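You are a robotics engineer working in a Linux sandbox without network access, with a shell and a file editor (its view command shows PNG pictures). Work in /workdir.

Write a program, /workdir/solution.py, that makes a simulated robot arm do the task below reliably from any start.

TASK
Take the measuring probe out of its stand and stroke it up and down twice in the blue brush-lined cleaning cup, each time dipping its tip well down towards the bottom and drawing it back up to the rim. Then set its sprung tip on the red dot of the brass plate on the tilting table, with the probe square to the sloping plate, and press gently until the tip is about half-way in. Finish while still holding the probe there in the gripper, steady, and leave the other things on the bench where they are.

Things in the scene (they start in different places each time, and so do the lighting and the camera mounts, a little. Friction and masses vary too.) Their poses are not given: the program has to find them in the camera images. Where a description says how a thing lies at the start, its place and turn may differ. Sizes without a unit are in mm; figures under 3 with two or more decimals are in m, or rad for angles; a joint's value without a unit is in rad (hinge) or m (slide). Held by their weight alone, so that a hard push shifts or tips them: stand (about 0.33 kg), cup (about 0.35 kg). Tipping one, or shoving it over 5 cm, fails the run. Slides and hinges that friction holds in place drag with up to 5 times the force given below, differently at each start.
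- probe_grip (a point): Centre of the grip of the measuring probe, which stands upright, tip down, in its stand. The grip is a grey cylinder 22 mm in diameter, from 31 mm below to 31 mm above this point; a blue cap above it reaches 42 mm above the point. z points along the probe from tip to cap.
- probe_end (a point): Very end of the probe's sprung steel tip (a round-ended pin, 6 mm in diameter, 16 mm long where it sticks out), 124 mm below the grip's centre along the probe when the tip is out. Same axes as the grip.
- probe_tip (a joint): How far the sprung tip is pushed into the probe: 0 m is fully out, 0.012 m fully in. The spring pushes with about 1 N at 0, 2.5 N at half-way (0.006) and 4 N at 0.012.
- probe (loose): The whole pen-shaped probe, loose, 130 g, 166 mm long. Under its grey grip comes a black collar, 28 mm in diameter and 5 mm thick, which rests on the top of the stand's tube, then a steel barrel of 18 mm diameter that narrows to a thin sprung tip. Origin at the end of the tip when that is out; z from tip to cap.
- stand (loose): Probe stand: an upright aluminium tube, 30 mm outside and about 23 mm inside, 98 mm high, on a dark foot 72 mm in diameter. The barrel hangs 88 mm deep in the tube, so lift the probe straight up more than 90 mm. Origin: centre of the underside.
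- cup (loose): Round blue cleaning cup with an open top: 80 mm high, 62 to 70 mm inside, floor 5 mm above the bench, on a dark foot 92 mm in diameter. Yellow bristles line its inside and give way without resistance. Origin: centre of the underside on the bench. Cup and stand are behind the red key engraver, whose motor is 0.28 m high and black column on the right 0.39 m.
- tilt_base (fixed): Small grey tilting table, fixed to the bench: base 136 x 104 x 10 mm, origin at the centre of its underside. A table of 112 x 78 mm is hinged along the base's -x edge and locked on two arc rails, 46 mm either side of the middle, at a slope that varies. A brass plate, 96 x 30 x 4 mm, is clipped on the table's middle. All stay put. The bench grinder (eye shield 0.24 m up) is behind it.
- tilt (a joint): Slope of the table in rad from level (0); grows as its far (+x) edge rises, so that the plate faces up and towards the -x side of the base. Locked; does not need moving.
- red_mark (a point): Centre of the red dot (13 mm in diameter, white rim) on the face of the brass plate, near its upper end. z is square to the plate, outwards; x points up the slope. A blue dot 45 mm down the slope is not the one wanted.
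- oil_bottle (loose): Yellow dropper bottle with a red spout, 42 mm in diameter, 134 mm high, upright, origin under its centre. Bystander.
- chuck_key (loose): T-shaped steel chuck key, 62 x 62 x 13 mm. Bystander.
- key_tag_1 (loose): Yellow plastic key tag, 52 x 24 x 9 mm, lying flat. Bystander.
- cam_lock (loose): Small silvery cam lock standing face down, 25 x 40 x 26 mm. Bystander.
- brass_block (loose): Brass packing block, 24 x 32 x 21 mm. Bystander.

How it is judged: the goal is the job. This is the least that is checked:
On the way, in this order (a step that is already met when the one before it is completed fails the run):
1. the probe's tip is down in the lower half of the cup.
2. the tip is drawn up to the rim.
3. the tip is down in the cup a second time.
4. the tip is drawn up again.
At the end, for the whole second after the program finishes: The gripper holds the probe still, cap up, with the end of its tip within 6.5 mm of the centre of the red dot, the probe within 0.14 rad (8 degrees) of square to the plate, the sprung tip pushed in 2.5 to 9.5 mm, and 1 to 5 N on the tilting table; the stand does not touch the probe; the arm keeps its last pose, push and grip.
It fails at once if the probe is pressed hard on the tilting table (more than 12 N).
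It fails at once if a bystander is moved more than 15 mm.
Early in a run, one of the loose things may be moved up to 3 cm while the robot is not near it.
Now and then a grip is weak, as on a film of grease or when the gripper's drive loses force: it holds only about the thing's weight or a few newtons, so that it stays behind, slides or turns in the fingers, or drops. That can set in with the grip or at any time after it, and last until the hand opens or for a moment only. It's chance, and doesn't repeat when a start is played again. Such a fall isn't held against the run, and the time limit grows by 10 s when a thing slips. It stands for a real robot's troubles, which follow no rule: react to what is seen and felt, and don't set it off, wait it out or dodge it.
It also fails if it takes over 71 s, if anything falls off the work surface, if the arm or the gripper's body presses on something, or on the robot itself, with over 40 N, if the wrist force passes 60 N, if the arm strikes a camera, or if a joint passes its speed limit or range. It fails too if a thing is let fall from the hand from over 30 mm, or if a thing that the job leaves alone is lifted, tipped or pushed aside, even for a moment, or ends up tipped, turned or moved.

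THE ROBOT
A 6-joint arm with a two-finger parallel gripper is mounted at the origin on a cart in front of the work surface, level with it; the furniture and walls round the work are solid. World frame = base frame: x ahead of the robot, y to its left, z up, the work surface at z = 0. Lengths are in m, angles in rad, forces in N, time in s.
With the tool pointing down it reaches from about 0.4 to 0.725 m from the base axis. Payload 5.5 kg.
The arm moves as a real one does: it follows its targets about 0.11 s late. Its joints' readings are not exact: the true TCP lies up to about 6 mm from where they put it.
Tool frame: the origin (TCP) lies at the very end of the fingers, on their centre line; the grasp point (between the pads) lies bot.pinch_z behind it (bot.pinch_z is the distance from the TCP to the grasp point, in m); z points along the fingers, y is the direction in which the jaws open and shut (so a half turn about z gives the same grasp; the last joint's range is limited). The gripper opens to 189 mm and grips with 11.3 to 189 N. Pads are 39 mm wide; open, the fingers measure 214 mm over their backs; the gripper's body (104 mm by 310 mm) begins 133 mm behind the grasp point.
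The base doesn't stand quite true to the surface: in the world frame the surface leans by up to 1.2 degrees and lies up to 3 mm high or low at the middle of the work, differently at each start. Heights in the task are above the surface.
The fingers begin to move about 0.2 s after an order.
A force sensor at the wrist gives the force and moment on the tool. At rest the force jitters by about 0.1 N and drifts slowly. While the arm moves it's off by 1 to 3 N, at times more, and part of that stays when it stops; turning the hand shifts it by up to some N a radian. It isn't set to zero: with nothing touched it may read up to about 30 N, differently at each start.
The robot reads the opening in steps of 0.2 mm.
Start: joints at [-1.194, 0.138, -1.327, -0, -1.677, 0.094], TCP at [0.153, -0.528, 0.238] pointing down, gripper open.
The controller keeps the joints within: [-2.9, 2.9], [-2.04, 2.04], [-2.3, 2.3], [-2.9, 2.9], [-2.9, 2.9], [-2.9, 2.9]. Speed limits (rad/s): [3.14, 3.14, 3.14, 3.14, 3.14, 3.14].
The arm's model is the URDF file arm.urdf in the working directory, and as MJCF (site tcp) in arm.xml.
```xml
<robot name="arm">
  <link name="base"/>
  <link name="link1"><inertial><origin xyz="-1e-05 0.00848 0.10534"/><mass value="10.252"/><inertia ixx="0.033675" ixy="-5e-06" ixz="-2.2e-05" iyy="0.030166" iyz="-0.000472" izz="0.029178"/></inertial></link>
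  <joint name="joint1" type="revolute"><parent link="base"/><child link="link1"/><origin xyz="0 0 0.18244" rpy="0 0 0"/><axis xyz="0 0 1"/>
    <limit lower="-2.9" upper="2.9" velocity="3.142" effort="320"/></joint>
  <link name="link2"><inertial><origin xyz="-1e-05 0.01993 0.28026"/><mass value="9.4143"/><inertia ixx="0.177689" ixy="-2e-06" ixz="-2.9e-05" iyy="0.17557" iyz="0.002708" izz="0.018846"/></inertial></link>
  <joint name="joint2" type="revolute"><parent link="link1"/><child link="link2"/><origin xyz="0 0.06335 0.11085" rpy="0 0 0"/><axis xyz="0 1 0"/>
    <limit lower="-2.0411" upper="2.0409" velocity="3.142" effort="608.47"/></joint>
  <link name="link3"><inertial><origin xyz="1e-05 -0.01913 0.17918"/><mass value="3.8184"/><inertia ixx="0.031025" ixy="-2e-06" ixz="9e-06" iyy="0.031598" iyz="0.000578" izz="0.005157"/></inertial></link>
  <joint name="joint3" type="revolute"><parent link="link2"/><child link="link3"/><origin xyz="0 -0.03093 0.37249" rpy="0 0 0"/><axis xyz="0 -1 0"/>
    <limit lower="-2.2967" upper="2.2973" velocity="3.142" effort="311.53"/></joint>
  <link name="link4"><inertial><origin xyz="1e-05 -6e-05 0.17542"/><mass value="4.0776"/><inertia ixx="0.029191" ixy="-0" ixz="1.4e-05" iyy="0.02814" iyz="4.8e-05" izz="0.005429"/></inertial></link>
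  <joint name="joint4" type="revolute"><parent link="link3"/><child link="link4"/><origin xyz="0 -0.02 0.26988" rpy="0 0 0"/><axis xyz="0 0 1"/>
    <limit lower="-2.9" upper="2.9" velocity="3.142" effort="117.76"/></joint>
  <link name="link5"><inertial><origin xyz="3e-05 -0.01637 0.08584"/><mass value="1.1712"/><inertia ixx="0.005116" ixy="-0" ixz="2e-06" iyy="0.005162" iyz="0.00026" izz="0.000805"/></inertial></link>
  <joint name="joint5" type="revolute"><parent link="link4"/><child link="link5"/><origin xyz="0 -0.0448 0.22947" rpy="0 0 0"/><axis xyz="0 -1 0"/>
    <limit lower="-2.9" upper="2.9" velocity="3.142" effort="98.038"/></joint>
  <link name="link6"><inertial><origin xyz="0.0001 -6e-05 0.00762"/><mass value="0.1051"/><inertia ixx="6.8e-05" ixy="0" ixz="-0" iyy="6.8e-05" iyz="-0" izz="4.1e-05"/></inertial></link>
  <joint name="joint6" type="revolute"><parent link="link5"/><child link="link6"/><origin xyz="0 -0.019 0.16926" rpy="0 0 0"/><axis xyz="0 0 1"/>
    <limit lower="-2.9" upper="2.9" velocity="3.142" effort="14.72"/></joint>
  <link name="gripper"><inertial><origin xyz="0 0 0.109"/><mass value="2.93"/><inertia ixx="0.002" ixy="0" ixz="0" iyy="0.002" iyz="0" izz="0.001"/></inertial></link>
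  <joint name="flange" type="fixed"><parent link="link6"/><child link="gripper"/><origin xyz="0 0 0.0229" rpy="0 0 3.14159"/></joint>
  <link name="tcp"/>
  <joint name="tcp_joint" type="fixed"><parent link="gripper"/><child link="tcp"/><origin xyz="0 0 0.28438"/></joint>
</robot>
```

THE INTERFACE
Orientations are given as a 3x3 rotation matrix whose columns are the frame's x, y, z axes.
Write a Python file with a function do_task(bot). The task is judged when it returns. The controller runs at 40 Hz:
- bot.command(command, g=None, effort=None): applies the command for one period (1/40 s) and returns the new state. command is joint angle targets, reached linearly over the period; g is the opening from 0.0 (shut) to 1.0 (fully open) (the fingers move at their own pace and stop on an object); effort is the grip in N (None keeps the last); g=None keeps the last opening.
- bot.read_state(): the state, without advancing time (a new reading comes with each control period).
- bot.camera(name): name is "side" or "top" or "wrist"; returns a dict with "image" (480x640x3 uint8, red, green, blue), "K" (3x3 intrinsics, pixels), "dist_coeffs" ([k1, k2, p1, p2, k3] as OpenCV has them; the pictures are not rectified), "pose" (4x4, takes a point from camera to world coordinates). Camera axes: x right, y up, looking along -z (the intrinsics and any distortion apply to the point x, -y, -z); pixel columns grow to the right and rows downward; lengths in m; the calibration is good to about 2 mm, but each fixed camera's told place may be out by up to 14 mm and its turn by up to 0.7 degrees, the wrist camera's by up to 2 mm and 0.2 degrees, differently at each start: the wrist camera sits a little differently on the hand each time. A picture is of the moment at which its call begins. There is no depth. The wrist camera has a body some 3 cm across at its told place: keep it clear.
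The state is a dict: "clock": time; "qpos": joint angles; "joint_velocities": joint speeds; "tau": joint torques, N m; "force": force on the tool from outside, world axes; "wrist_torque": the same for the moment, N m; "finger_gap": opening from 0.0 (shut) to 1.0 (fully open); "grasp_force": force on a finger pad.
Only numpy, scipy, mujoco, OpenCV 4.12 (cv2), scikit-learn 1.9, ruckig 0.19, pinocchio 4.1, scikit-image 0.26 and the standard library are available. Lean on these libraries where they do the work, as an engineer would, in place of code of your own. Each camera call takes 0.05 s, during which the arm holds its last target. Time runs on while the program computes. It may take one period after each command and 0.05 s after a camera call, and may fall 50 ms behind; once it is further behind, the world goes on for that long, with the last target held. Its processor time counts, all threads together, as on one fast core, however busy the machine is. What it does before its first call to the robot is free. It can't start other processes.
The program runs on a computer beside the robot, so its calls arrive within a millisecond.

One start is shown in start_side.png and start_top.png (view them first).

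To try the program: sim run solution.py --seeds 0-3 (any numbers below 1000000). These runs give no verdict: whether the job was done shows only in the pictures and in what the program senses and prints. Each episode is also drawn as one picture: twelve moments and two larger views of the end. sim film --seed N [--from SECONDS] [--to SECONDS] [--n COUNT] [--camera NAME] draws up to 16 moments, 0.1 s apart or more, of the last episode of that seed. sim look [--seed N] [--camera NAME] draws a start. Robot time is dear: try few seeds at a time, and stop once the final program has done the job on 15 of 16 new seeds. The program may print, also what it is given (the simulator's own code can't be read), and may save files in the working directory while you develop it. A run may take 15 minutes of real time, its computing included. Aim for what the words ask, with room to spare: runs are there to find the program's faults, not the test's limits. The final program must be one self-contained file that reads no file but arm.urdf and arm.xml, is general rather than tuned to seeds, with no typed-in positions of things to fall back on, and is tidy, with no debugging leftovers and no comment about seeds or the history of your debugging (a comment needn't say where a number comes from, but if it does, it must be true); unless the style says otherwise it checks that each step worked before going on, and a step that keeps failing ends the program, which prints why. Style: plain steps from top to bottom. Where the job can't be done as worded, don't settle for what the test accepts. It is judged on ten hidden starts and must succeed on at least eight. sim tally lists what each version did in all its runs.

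View /workdir/start_side.png

View /workdir/start_top.png

```bash
cd /workdir; ls -la; cat arm.xml; sim --help; nproc
```

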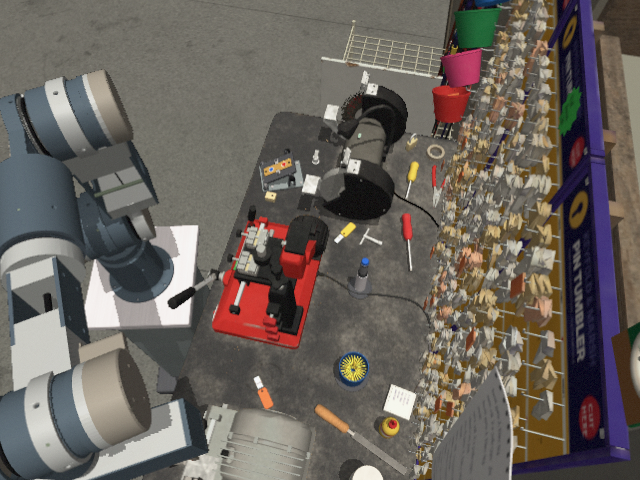

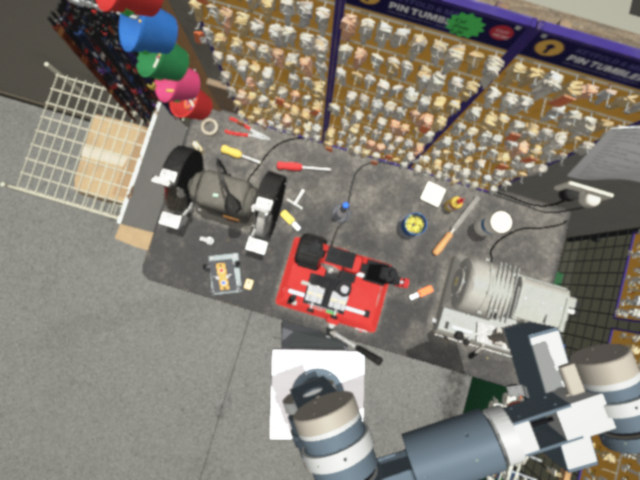

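```text
total 976
drwxr-xr-x  3 agent agent   4096 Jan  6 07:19 .
drwxr-xr-x 23 root  root    4096 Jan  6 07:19 ..
-rw-r--r--  1 agent agent   3053 Jan  1  1970 arm.urdf
-rw-r--r--  1 agent agent   2090 Jan  1  1970 arm.xml
drwxr-xr-x  2 agent agent   4096 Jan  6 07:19 pics
-rw-r--r--  1 agent agent 531564 Jan  1  1970 start_side.png
-rw-r--r--  1 agent agent 443495 Jan  1  1970 start_top.png
<mujoco model="arm">
  <compiler angle="radian" eulerseq="XYZ"/>
  <worldbody>
    <body name="link1" pos="0 0 0.18244" euler="0 0 0">
      <joint name="joint1" axis="0 0 1" range="-2.9 2.9" armature="2.6"/>
      <inertial pos="-1e-05 0.00848 0.10534" mass="10.252" fullinertia="0.033675 0.030166 0.029178 -5e-06 -2.2e-05 -0.000472"/>
      <body name="link2" pos="0 0.06335 0.11085" euler="0 0 0">
        <joint name="joint2" axis="0 1 0" range="-2.0411 2.0409" armature="5.23"/>
        <inertial pos="-1e-05 0.01993 0.28026" mass="9.4143" fullinertia="0.177689 0.17557 0.018846 -2e-06 -2.9e-05 0.002708"/>
        <body name="link3" pos="0 -0.03093 0.37249" euler="0 0 0">
          <joint name="joint3" axis="0 -1 0" range="-2.2967 2.2973" armature="1.88"/>
          <inertial pos="1e-05 -0.01913 0.17918" mass="3.8184" fullinertia="0.031025 0.031598 0.005157 -2e-06 9e-06 0.000578"/>
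          <body name="link4" pos="0 -0.02 0.26988" euler="0 0 0">
            <joint name="joint4" axis="0 0 1" range="-2.9 2.9" armature="0.778"/>
            <inertial pos="1e-05 -6e-05 0.17542" mass="4.0776" fullinertia="0.029191 0.02814 0.005429 -0 1.4e-05 4.8e-05"/>
            <body name="link5" pos="0 -0.0448 0.22947" euler="0 0 0">
              <joint name="joint5" axis="0 -1 0" range="-2.9 2.9" armature="0.719"/>
              <inertial pos="3e-05 -0.01637 0.08584" mass="1.1712" fullinertia="0.005116 0.005162 0.000805 -0 2e-06 0.00026"/>
              <body name="link6" pos="0 -0.019 0.16926" euler="0 0 0">
                <joint name="joint6" axis="0 0 1" range="-2.9 2.9" armature="0.101"/>
                <inertial pos="0.0001 -6e-05 0.00762" mass="0.1051" fullinertia="6.8e-05 6.8e-05 4.1e-05 0 -0 -0"/>
                <body name="gripper" pos="0 0 0.0229" euler="0 0 3.14159">
                  <inertial pos="0 0 0.109" mass="2.93" diaginertia="0.002 0.002 0.001"/>
                  <site name="tcp" pos="0 0 0.28438"/>
                </body>
              </body>
            </body>
          </body>
        </body>
      </body>
    </body>
  </worldbody>
</mujoco>usage: sim [-h] {run,look,film,tally} ...

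positional arguments:
  {run,look,film,tally}

options:
  -h, --help            show this help message and exit
4
```

```bash
cd /workdir; sim run --help; sim look --help; sim film --help; sim tally; ls pics
python -c "
import cv2
for n in ['side','top']:
    im=cv2.imread(f'start_{n}.png')
    c=im[80:480,180:480] if n=='side' else im[100:400,130:530]
    cv2.imwrite(f'/tmp/{n}.png',cv2.resize(c,None,fx=3,fy=3,interpolation=cv2.INTER_CUBIC))
"
```

View /tmp/side.png

View /tmp/top.png

```text
usage: sim run [-h] [--seeds SEEDS] [--film] program

positional arguments:
  program

options:
  -h, --help     show this help message and exit
  --seeds SEEDS
  --film
usage: sim look [-h] [--seed SEED] [--camera CAMERA]

options:
  -h, --help       show this help message and exit
  --seed SEED
  --camera CAMERA
usage: sim film [-h] [--seed SEED] [--from START] [--to STOP] [--n N]
                [--camera CAMERA]

options:
  -h, --help       show this help message and exit
  --seed SEED
  --from START
  --to STOP
  --n N
  --camera CAMERA
no runs yet
```

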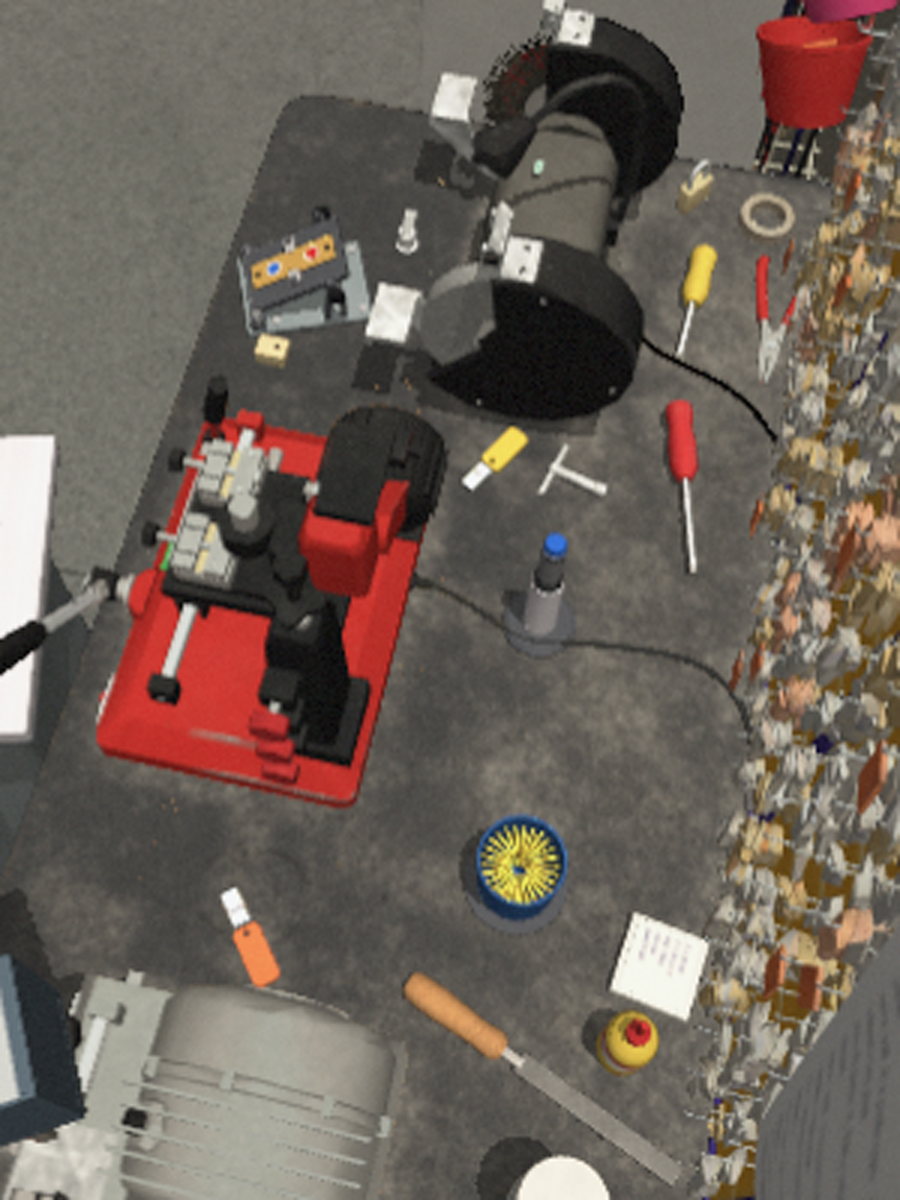

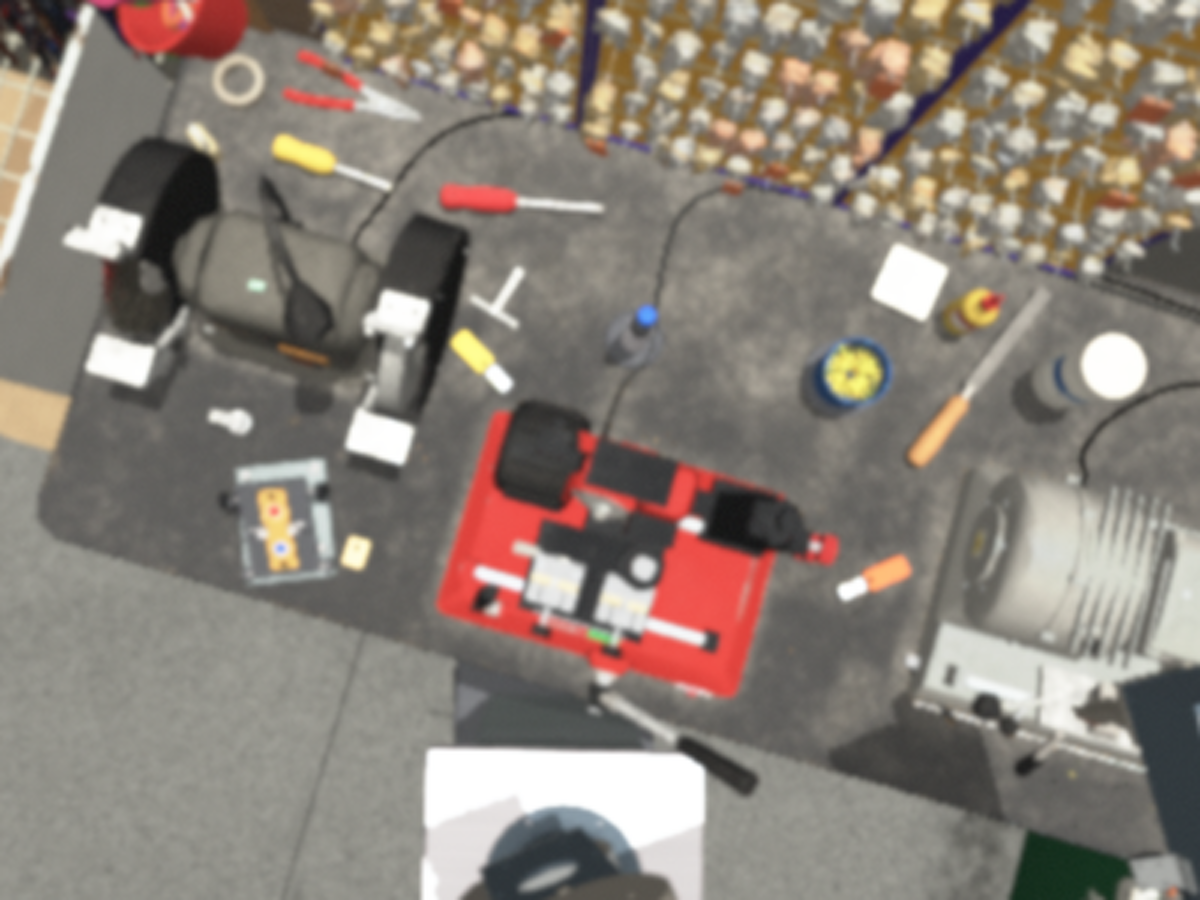

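```bash
cd /workdir; mkdir -p dev data; cat > dev/cap.py <<'E'
import numpy as np, pickle, os, time
def do_task(bot):
    d={n:bot.camera(n) for n in ['side','top','wrist']}
    d['s']=bot.read_state(); d['pz']=bot.pinch_z
    k=len([f for f in os.listdir('data') if f.startswith('cap')])
    pickle.dump(d,open(f'data/cap{k}_{os.getpid()}.pkl','wb'))
    np.set_printoptions(precision=4,suppress=True)
    print(k,os.getpid(),d['s'],d['pz'],[a for a in dir(bot) if a[0]!='_'])
    for n in ['side','top','wrist']: print(n,d[n]['K'].ravel(),d[n]['dist_coeffs'],d[n]['pose'][:3].ravel())
E
time sim run dev/cap.py --seeds 0-5; ls data pics
```

```text
seed 0: ran (1.45 s)
  peaks (forces smoothed over 0.04 s; joint_speed as a share of its limit): {'wrist_N': 0.05, 'joint_speed': 0.0}
  printed:
    1 961 {'clock': 0.15, 'qpos': array([-1.1944,  0.138 , -1.3278,  0.0001, -1.6767,  0.0936]), 'joint_velocities': array([-0.0002,  0.0001,  0.0004,  0.0001, -0.0001,  0.0002]), 'tau': array([ -0.2419, -53.1524,  44.3337,  -2.66  ,   0.1494,  -0.0086]), 'force': array([  7.8846,  15.6447, -26.1039]), 'wrist_torque': array([ 0.5369, -0.0294,  0.1537]), 'grasp_force': 0.0, 'finger_gap': 1.0003818413237167} 0.0115 ['MotionError', 'camera', 'command', 'pinch_z', 'read_state']
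    side [472.7379   0.     321.6333   0.     472.7379 238.0326   0.       0.
       1.    ] [-0.0092  0.      0.      0.      0.    ] [ 0.9942  0.1024 -0.0339  0.4644 -0.1058  0.8647 -0.4911 -0.6192 -0.021
      0.4918  0.8705  1.2416]
    top [414.3553   0.     313.7302   0.     414.3553 240.8012   0.       0.
       1.    ] [-0.0074  0.      0.      0.      0.    ] [-0.003   0.9979 -0.0644  0.452  -0.9999 -0.0037 -0.01    0.0348 -0.0102
      0.0644  0.9979  1.4497]
    wrist [514.2025   0.     312.1806   0.     514.2025 234.7494   0.       0.
       1.    ] [-0.0923  0.      0.      0.      0.    ] [-0.9603  0.2699  0.0711  0.1691 -0.2791 -0.9291 -0.2427 -0.618   0.0006
     -0.2529  0.9675  0.4811]
seed 1: ran (1.45 s)
  peaks (forces smoothed over 0.04 s; joint_speed as a share of its limit): {'wrist_N': 0.04, 'joint_speed': 0.0}
  printed:
    3 962 {'clock': 0.15, 'qpos': array([-1.1944,  0.138 , -1.3278,  0.0001, -1.6767,  0.0936]), 'joint_velocities': array([-0.0005,  0.001 , -0.0009,  0.0002, -0.0005, -0.001 ]), 'tau': array([  0.8381, -72.3556,  44.3048,  -3.3066,   0.0983,  -0.0005]), 'force': array([  2.4912, -14.5911,  -6.7058]), 'wrist_torque': array([ 0.048 , -0.0126,  0.0506]), 'grasp_force': 0.0, 'finger_gap': 1.0003818413237167} 0.0115 ['MotionError', 'camera', 'command', 'pinch_z', 'read_state']
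    side [472.7379   0.     321.6333   0.     472.7379 238.0326   0.       0.
       1.    ] [-0.0092  0.      0.      0.      0.    ] [ 0.997   0.0768 -0.0107  0.5029 -0.0733  0.8871 -0.4558 -0.5998 -0.0255
      0.4552  0.89    1.2714]
    top [414.3553   0.     313.7302   0.     414.3553 240.8012   0.       0.
       1.    ] [-0.0074  0.      0.      0.      0.    ] [-0.019   0.9995 -0.0249  0.4652 -0.9998 -0.0189  0.0022  0.0449  0.0017
      0.0249  0.9997  1.4371]
    wrist [514.2025   0.     312.1806   0.     514.2025 234.7494   0.       0.
       1.    ] [-0.0923  0.      0.      0.      0.    ] [-0.9603  0.2699  0.0711  0.1691 -0.2791 -0.9291 -0.2427 -0.618   0.0006
     -0.2529  0.9675  0.4811]
seed 2: ran (1.45 s)
  peaks (forces smoothed over 0.04 s; joint_speed as a share of its limit): {'wrist_N': 0.04, 'joint_speed': 0.0}
  printed:
    2 964 {'clock': 0.15, 'qpos': array([-1.1944,  0.138 , -1.3278,  0.0001, -1.6767,  0.0936]), 'joint_velocities': array([-0.0008,  0.0005,  0.0007, -0.0003,  0.0005, -0.0003]), 'tau': array([ -0.5242, -53.0678,  50.7071,  -3.5924,   0.1469,  -0.0084]), 'force': array([ -0.668 ,  -5.7303, -22.21  ]), 'wrist_torque': array([ 0.1073, -0.3255,  0.0866]), 'grasp_force': 0.0, 'finger_gap': 1.0003818413237167} 0.0115 ['MotionError', 'camera', 'command', 'pinch_z', 'read_state']
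    side [472.7379   0.     321.6333   0.     472.7379 238.0326   0.       0.
       1.    ] [-0.0092  0.      0.      0.      0.    ] [ 0.9957  0.0797 -0.0462  0.4847 -0.0921  0.857  -0.507  -0.6188 -0.0008
      0.5091  0.8607  1.2571]
    top [414.3553   0.     313.7302   0.     414.3553 240.8012   0.       0.
       1.    ] [-0.0074  0.      0.      0.      0.    ] [-0.0306  0.9971 -0.0699  0.4295 -0.9993 -0.032  -0.0187  0.0115 -0.0208
      0.0692  0.9974  1.4728]
    wrist [514.2025   0.     312.1806   0.     514.2025 234.7494   0.       0.
       1.    ] [-0.0923  0.      0.      0.      0.    ] [-0.9603  0.2699  0.0711  0.1691 -0.2791 -0.9291 -0.2427 -0.618   0.0006
     -0.2529  0.9675  0.4811]
seed 3: ran (1.45 s)
  peaks (forces smoothed over 0.04 s; joint_speed as a share of its limit): {'wrist_N': 0.05, 'joint_speed': 0.0}
  printed:
    0 968 {'clock': 0.15, 'qpos': array([-1.1944,  0.138 , -1.3278,  0.0001, -1.6767,  0.0936]), 'joint_velocities': array([-0.0003, -0.0004,  0.0003,  0.0006,  0.0002,  0.0001]), 'tau': array([ -1.0905, -53.9321,  44.2514,  -3.7351,   0.0373,   0.0142]), 'force': array([ 7.297 , -0.2426,  0.2371]), 'wrist_torque': array([-0.0038, -0.0824,  0.054 ]), 'grasp_force': 0.0, 'finger_gap': 1.0003818413237167} 0.0115 ['MotionError', 'camera', 'command', 'pinch_z', 'read_state']
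    side [472.7379   0.     321.6333   0.     472.7379 238.0326   0.       0.
       1.    ] [-0.0092  0.      0.      0.      0.    ] [ 0.9959  0.0555 -0.0719  0.4384 -0.0834  0.8726 -0.4813 -0.6074  0.036
      0.4853  0.8736  1.2574]
    top [414.3553   0.     313.7302   0.     414.3553 240.8012   0.       0.
       1.    ] [-0.0074  0.      0.      0.      0.    ] [-0.0122  0.9976 -0.0687  0.4199 -0.9999 -0.0124 -0.0036  0.0236 -0.0045
      0.0686  0.9976  1.4629]
    wrist [514.2025   0.     312.1806   0.     514.2025 234.7494   0.       0.
       1.    ] [-0.0923  0.      0.      0.      0.    ] [-0.9603  0.2699  0.0711  0.1691 -0.2791 -0.9291 -0.2427 -0.618   0.0006
     -0.2529  0.9675  0.4811]
seed 4: ran (1.45 s)
  peaks (forces smoothed over 0.04 s; joint_speed as a share of its limit): {'wrist_N': 0.03, 'joint_speed': 0.0}
  printed:
    5 997 {'clock': 0.15, 'qpos': array([-1.1944,  0.138 , -1.3278,  0.0001, -1.6767,  0.0936]), 'joint_velocities': array([ 0.0001, -0.0004, -0.0015,  0.0003,  0.0003, -0.0004]), 'tau': array([  0.6795, -53.782 ,  44.2887,  -3.3414,   0.073 ,  -0.0164]), 'force': array([-17.8224,  -1.3954,  -5.3109]), 'wrist_torque': array([-0.0871,  0.4941,  0.1368]), 'grasp_force': 0.0, 'finger_gap': 1.0003818413237167} 0.0115 ['MotionError', 'camera', 'command', 'pinch_z', 'read_state']
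    side [472.7379   0.     321.6333   0.     472.7379 238.0326   0.       0.
       1.    ] [-0.0092  0.      0.      0.      0.    ] [ 0.9966  0.0759 -0.0327  0.4854 -0.0824  0.8802 -0.4674 -0.5981 -0.0067
      0.4685  0.8834  1.2768]
    top [414.3553   0.     313.7302   0.     414.3553 240.8012   0.       0.
       1.    ] [-0.0074  0.      0.      0.      0.    ] [-0.0381  0.9977 -0.0552  0.462  -0.9992 -0.0375  0.0111  0.0454  0.009
      0.0556  0.9984  1.433 ]
    wrist [514.2025   0.     312.1806   0.     514.2025 234.7494   0.       0.
       1.    ] [-0.0923  0.      0.      0.      0.    ] [-0.9603  0.2699  0.0711  0.1691 -0.2791 -0.9291 -0.2427 -0.618   0.0006
     -0.2529  0.9675  0.4811]
seed 5: ran (1.45 s)
  peaks (forces smoothed over 0.04 s; joint_speed as a share of its limit): {'wrist_N': 0.05, 'joint_speed': 0.0}
  printed:
    4 1000 {'clock': 0.15, 'qpos': array([-1.1944,  0.138 , -1.3278,  0.0001, -1.6767,  0.0936]), 'joint_velocities': array([ 0.    ,  0.0006,  0.0008,  0.0013, -0.001 , -0.0004]), 'tau': array([ -0.4193, -71.4748,  50.7153,  -3.5493,   0.2023,  -0.0164]), 'force': array([  3.5093, -18.5114,  -3.4257]), 'wrist_torque': array([-1.2414, -0.1387, -0.5775]), 'grasp_force': 0.0, 'finger_gap': 1.0003818413237167} 0.0115 ['MotionError', 'camera', 'command', 'pinch_z', 'read_state']
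    side [472.7379   0.     321.6333   0.     472.7379 238.0326   0.       0.
       1.    ] [-0.0092  0.      0.      0.      0.    ] [ 0.9985  0.0509 -0.0186  0.4888 -0.0533  0.8571 -0.5125 -0.6337 -0.0101
      0.5127  0.8585  1.2485]
    top [414.3553   0.     313.7302   0.     414.3553 240.8012   0.       0.
       1.    ] [-0.0074  0.      0.      0.      0.    ] [-0.0253  0.9969 -0.0742  0.4227 -0.9996 -0.0263 -0.0129  0.014  -0.0148
      0.0739  0.9972  1.4606]
    wrist [514.2025   0.     312.1806   0.     514.2025 234.7494   0.       0.
       1.    ] [-0.0923  0.      0.      0.      0.    ] [-0.9603  0.2699  0.0711  0.1691 -0.2791 -0.9291 -0.2427 -0.618   0.0006
     -0.2529  0.9675  0.4811]
6 run
data:
cap0_968.pkl
cap1_961.pkl
cap2_964.pkl
cap3_962.pkl
cap4_1000.pkl
cap5_997.pkl

pics:

real	0m11.522s
user	0m0.019s
sys	0m0.004s
```

```bash
cd /workdir; cat > dev/v.py <<'E'
import pickle,glob,cv2,numpy as np
fs=sorted(glob.glob('data/cap*.pkl'),key=lambda f:int(f.split('_')[1][:-4]))
D=[pickle.load(open(f,'rb')) for f in fs]
def ortho(c,z=0,res=0.002):
    xs=np.arange(1.0,0.0,-res); ys=np.arange(0.75,-0.75,-res)
    X,Y=np.meshgrid(xs,ys,indexing='ij'); P=np.stack([X,Y,0*X+z],-1).reshape(-1,3)
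    T=c['pose']; p=(P-T[:3,3])@T[:3,:3]*[1,-1,-1]
    uv=cv2.projectPoints(p,np.zeros(3),np.zeros(3),c['K'],np.array(c['dist_coeffs']))[0].reshape(*X.shape,2).astype(np.float32)
    im=cv2.remap(c['image'],uv[...,0],uv[...,1],cv2.INTER_CUBIC)
    for x in np.arange(0,1.01,.1):
        for y in np.arange(-.7,.71,.1): cv2.circle(im,(int(round((.75-y)/res)),int(round((1-x)/res))),1,(0,255,0),-1)
    return im
if __name__=='__main__':
    o=[ortho(d['top']) for d in D]
    cv2.imwrite('/tmp/a.png',np.vstack([np.hstack(o[i:i+2]) for i in (0,2,4)])[...,::-1])
    o=[d['side']['image'] for d in D]
    cv2.imwrite('/tmp/b.png',np.vstack([np.hstack(o[i:i+2]) for i in (0,2,4)])[...,::-1])
    cv2.imwrite('/tmp/c.png',D[0]['wrist']['image'][...,::-1])
    import mujoco
    m=mujoco.MjModel.from_xml_path('arm.xml'); d=mujoco.MjData(m); d.qpos[:]=D[0]['s']['qpos']; mujoco.mj_kinematics(m,d)
    T=np.eye(4);T[:3,:3]=d.site_xmat[0].reshape(3,3);T[:3,3]=d.site_xpos[0]
    np.set_printoptions(precision=4,suppress=True);print(T);print(np.linalg.inv(T)@D[0]['wrist']['pose'])
E
python dev/v.py
```

View /tmp/a.png

View /tmp/b.png

View /tmp/c.png

```text
[[ 0.2791 -0.9603 -0.0002  0.1535]
 [-0.9603 -0.2791  0.0009 -0.5279]
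 [-0.0009 -0.     -1.      0.238 ]
 [ 0.      0.      0.      1.    ]]
[[ 0.0001  0.9677  0.252   0.0906]
 [ 1.      0.0001 -0.0006  0.0101]
 [-0.0006  0.252  -0.9677 -0.2431]
 [ 0.      0.      0.      1.    ]]
```

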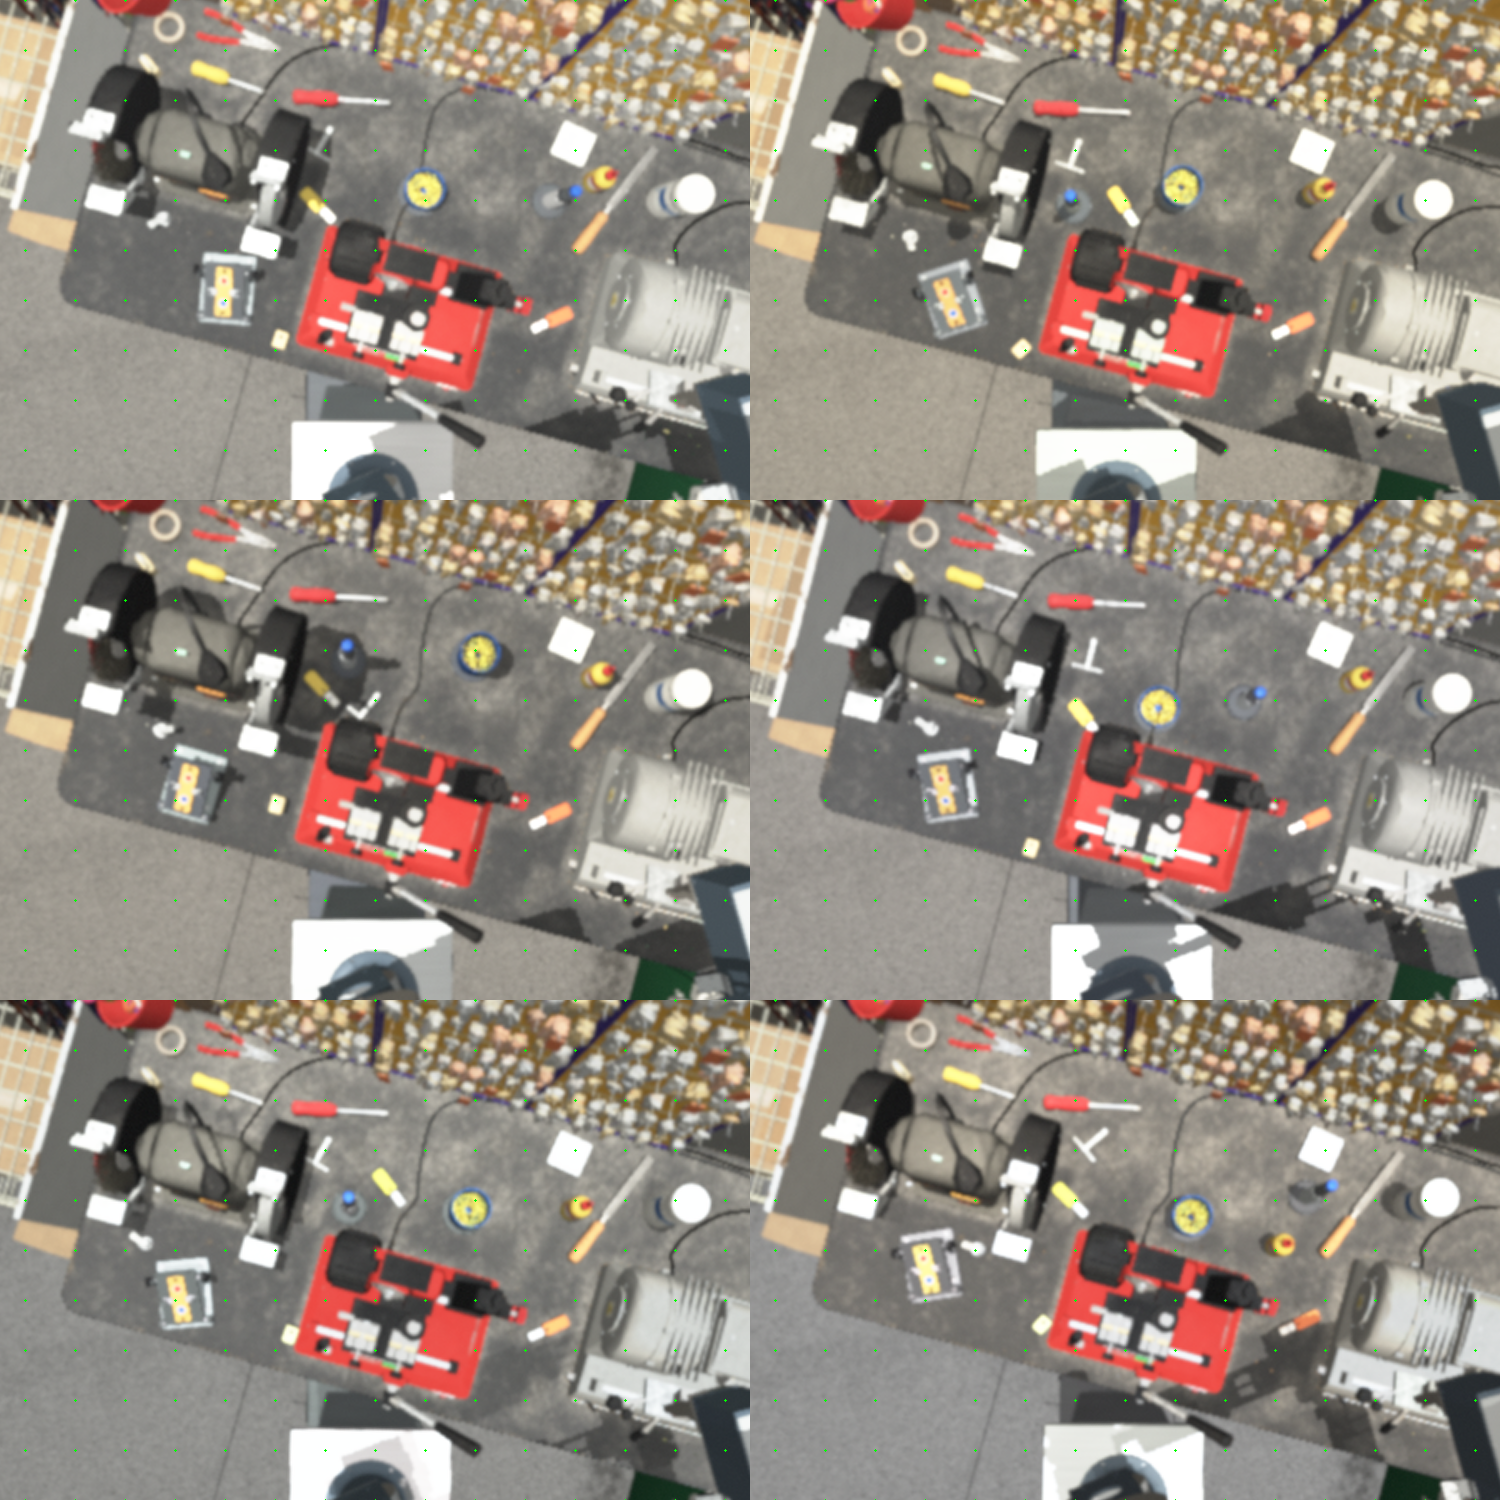

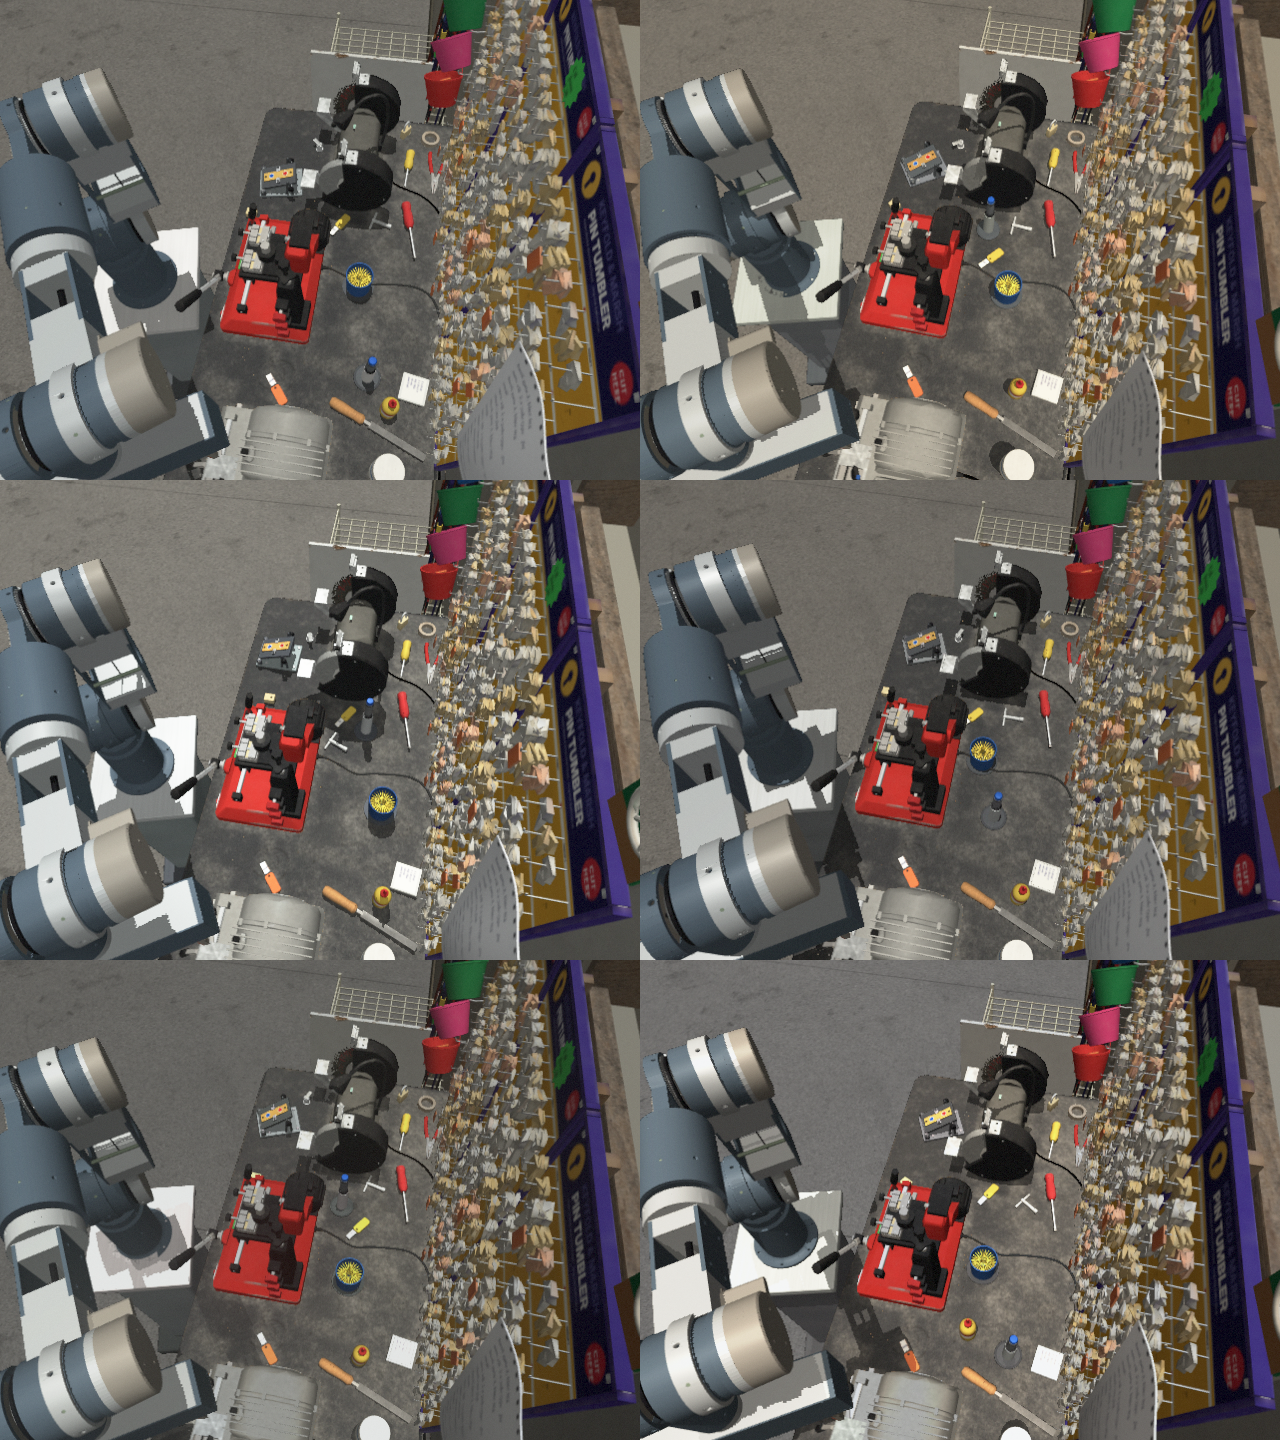

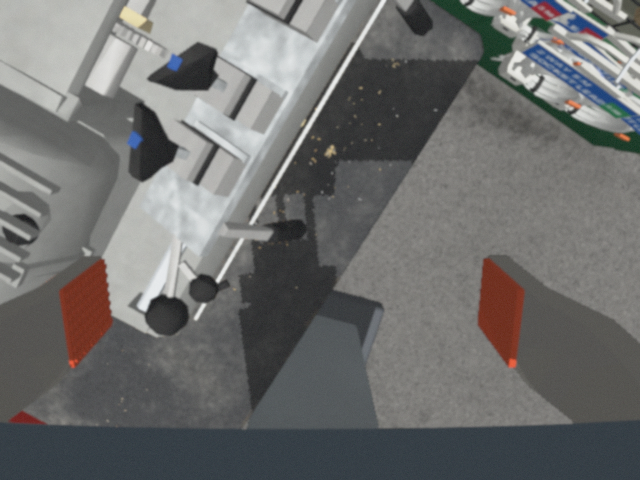

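```bash
cd /workdir; cat > dev/v2.py <<'E'
import sys; sys.path.insert(0,'dev')
from v import *
def crop(c,P,z,h=0.07,res=0.0006):
    g=np.arange(h,-h,-res); X,Y=np.meshgrid(P[0]+g,P[1]+g,indexing='ij'); Q=np.stack([X,Y,0*X+z],-1).reshape(-1,3)
    T=c['pose']; p=(Q-T[:3,3])@T[:3,:3]*[1,-1,-1]
    uv=cv2.projectPoints(p,np.zeros(3),np.zeros(3),c['K'],np.array(c['dist_coeffs']))[0].reshape(*X.shape,2).astype(np.float32)
    return cv2.remap(c['image'],uv[...,0],uv[...,1],cv2.INTER_NEAREST)
caps=[(.6,-.35),(.59,.1),(.68,.05),(.6,-.235),(.59,.05),(.6,-.36)]
cups=[(.61,-.09),(.62,-.1),(.68,-.2),(.575,-.06),(.575,-.18),(.56,-.125)]
pl=[(.42,.3),(.4,.35),(.42,.37),(.42,.36),(.41,.39),(.46,.39)]
rows=[]
for d,a,b,c in zip(D,caps,cups,pl):
    rows.append(np.hstack([crop(d[n],P,z) for P,z in((a,.176),(b,.08),(c,.05)) for n in('top','side')]))
cv2.imwrite('/tmp/a.png',np.vstack(rows)[...,::-1])
for d,a,b,c in zip(D,caps,cups,pl):
  for n in('top','side'):
    o=[]
    for P,z in((a,.176),(b,.08),(c,.05)):
        im=crop(d[n],P,z).reshape(-1,3).astype(int); o.append(im[np.argmax(im[:,2]-im[:,0])])
    o.append(im[np.argmax(im[:,0]-im[:,1])]);o.append(im[np.argmax(im[:,1]-im[:,2])])
    print(n,*o)
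E
python dev/v2.py
```

View /tmp/a.png

```text
top [ 83 147 246] [ 96 124 171] [169 196 246] [253 174 150] [251 234 148]
side [ 57 111 205] [ 63 103 169] [ 44  95 190] [214  52  47] [230 195 106]
top [ 98 165 249] [ 89 114 152] [147 182 243] [254 148 125] [251 223 135]
side [ 55 112 211] [ 60 104 164] [ 52 107 201] [232  59  52] [228 177  97]
top [ 90 147 244] [ 68  99 150] [181 191 239] [251 172 146] [253 237 148]
side [ 88 141 234] [ 70 112 185] [ 52 103 209] [219  53  48] [247 222 123]
top [106 166 248] [135 171 232] [162 180 235] [251 150 130] [248 223 135]
side [ 45  93 179] [ 49  88 150] [ 44  89 172] [205  46  42] [218 173  95]
top [101 162 246] [ 90 120 166] [170 198 249] [254 155 138] [254 241 149]
side [ 58 111 208] [ 67 111 171] [ 53 103 191] [221  57  54] [219 183  97]
top [ 95 154 245] [ 97 123 171] [178 209 251] [254 165 148] [249 238 146]
side [ 70 133 235] [ 77 123 197] [ 53 112 222] [241  58  54] [243 224 116]
```

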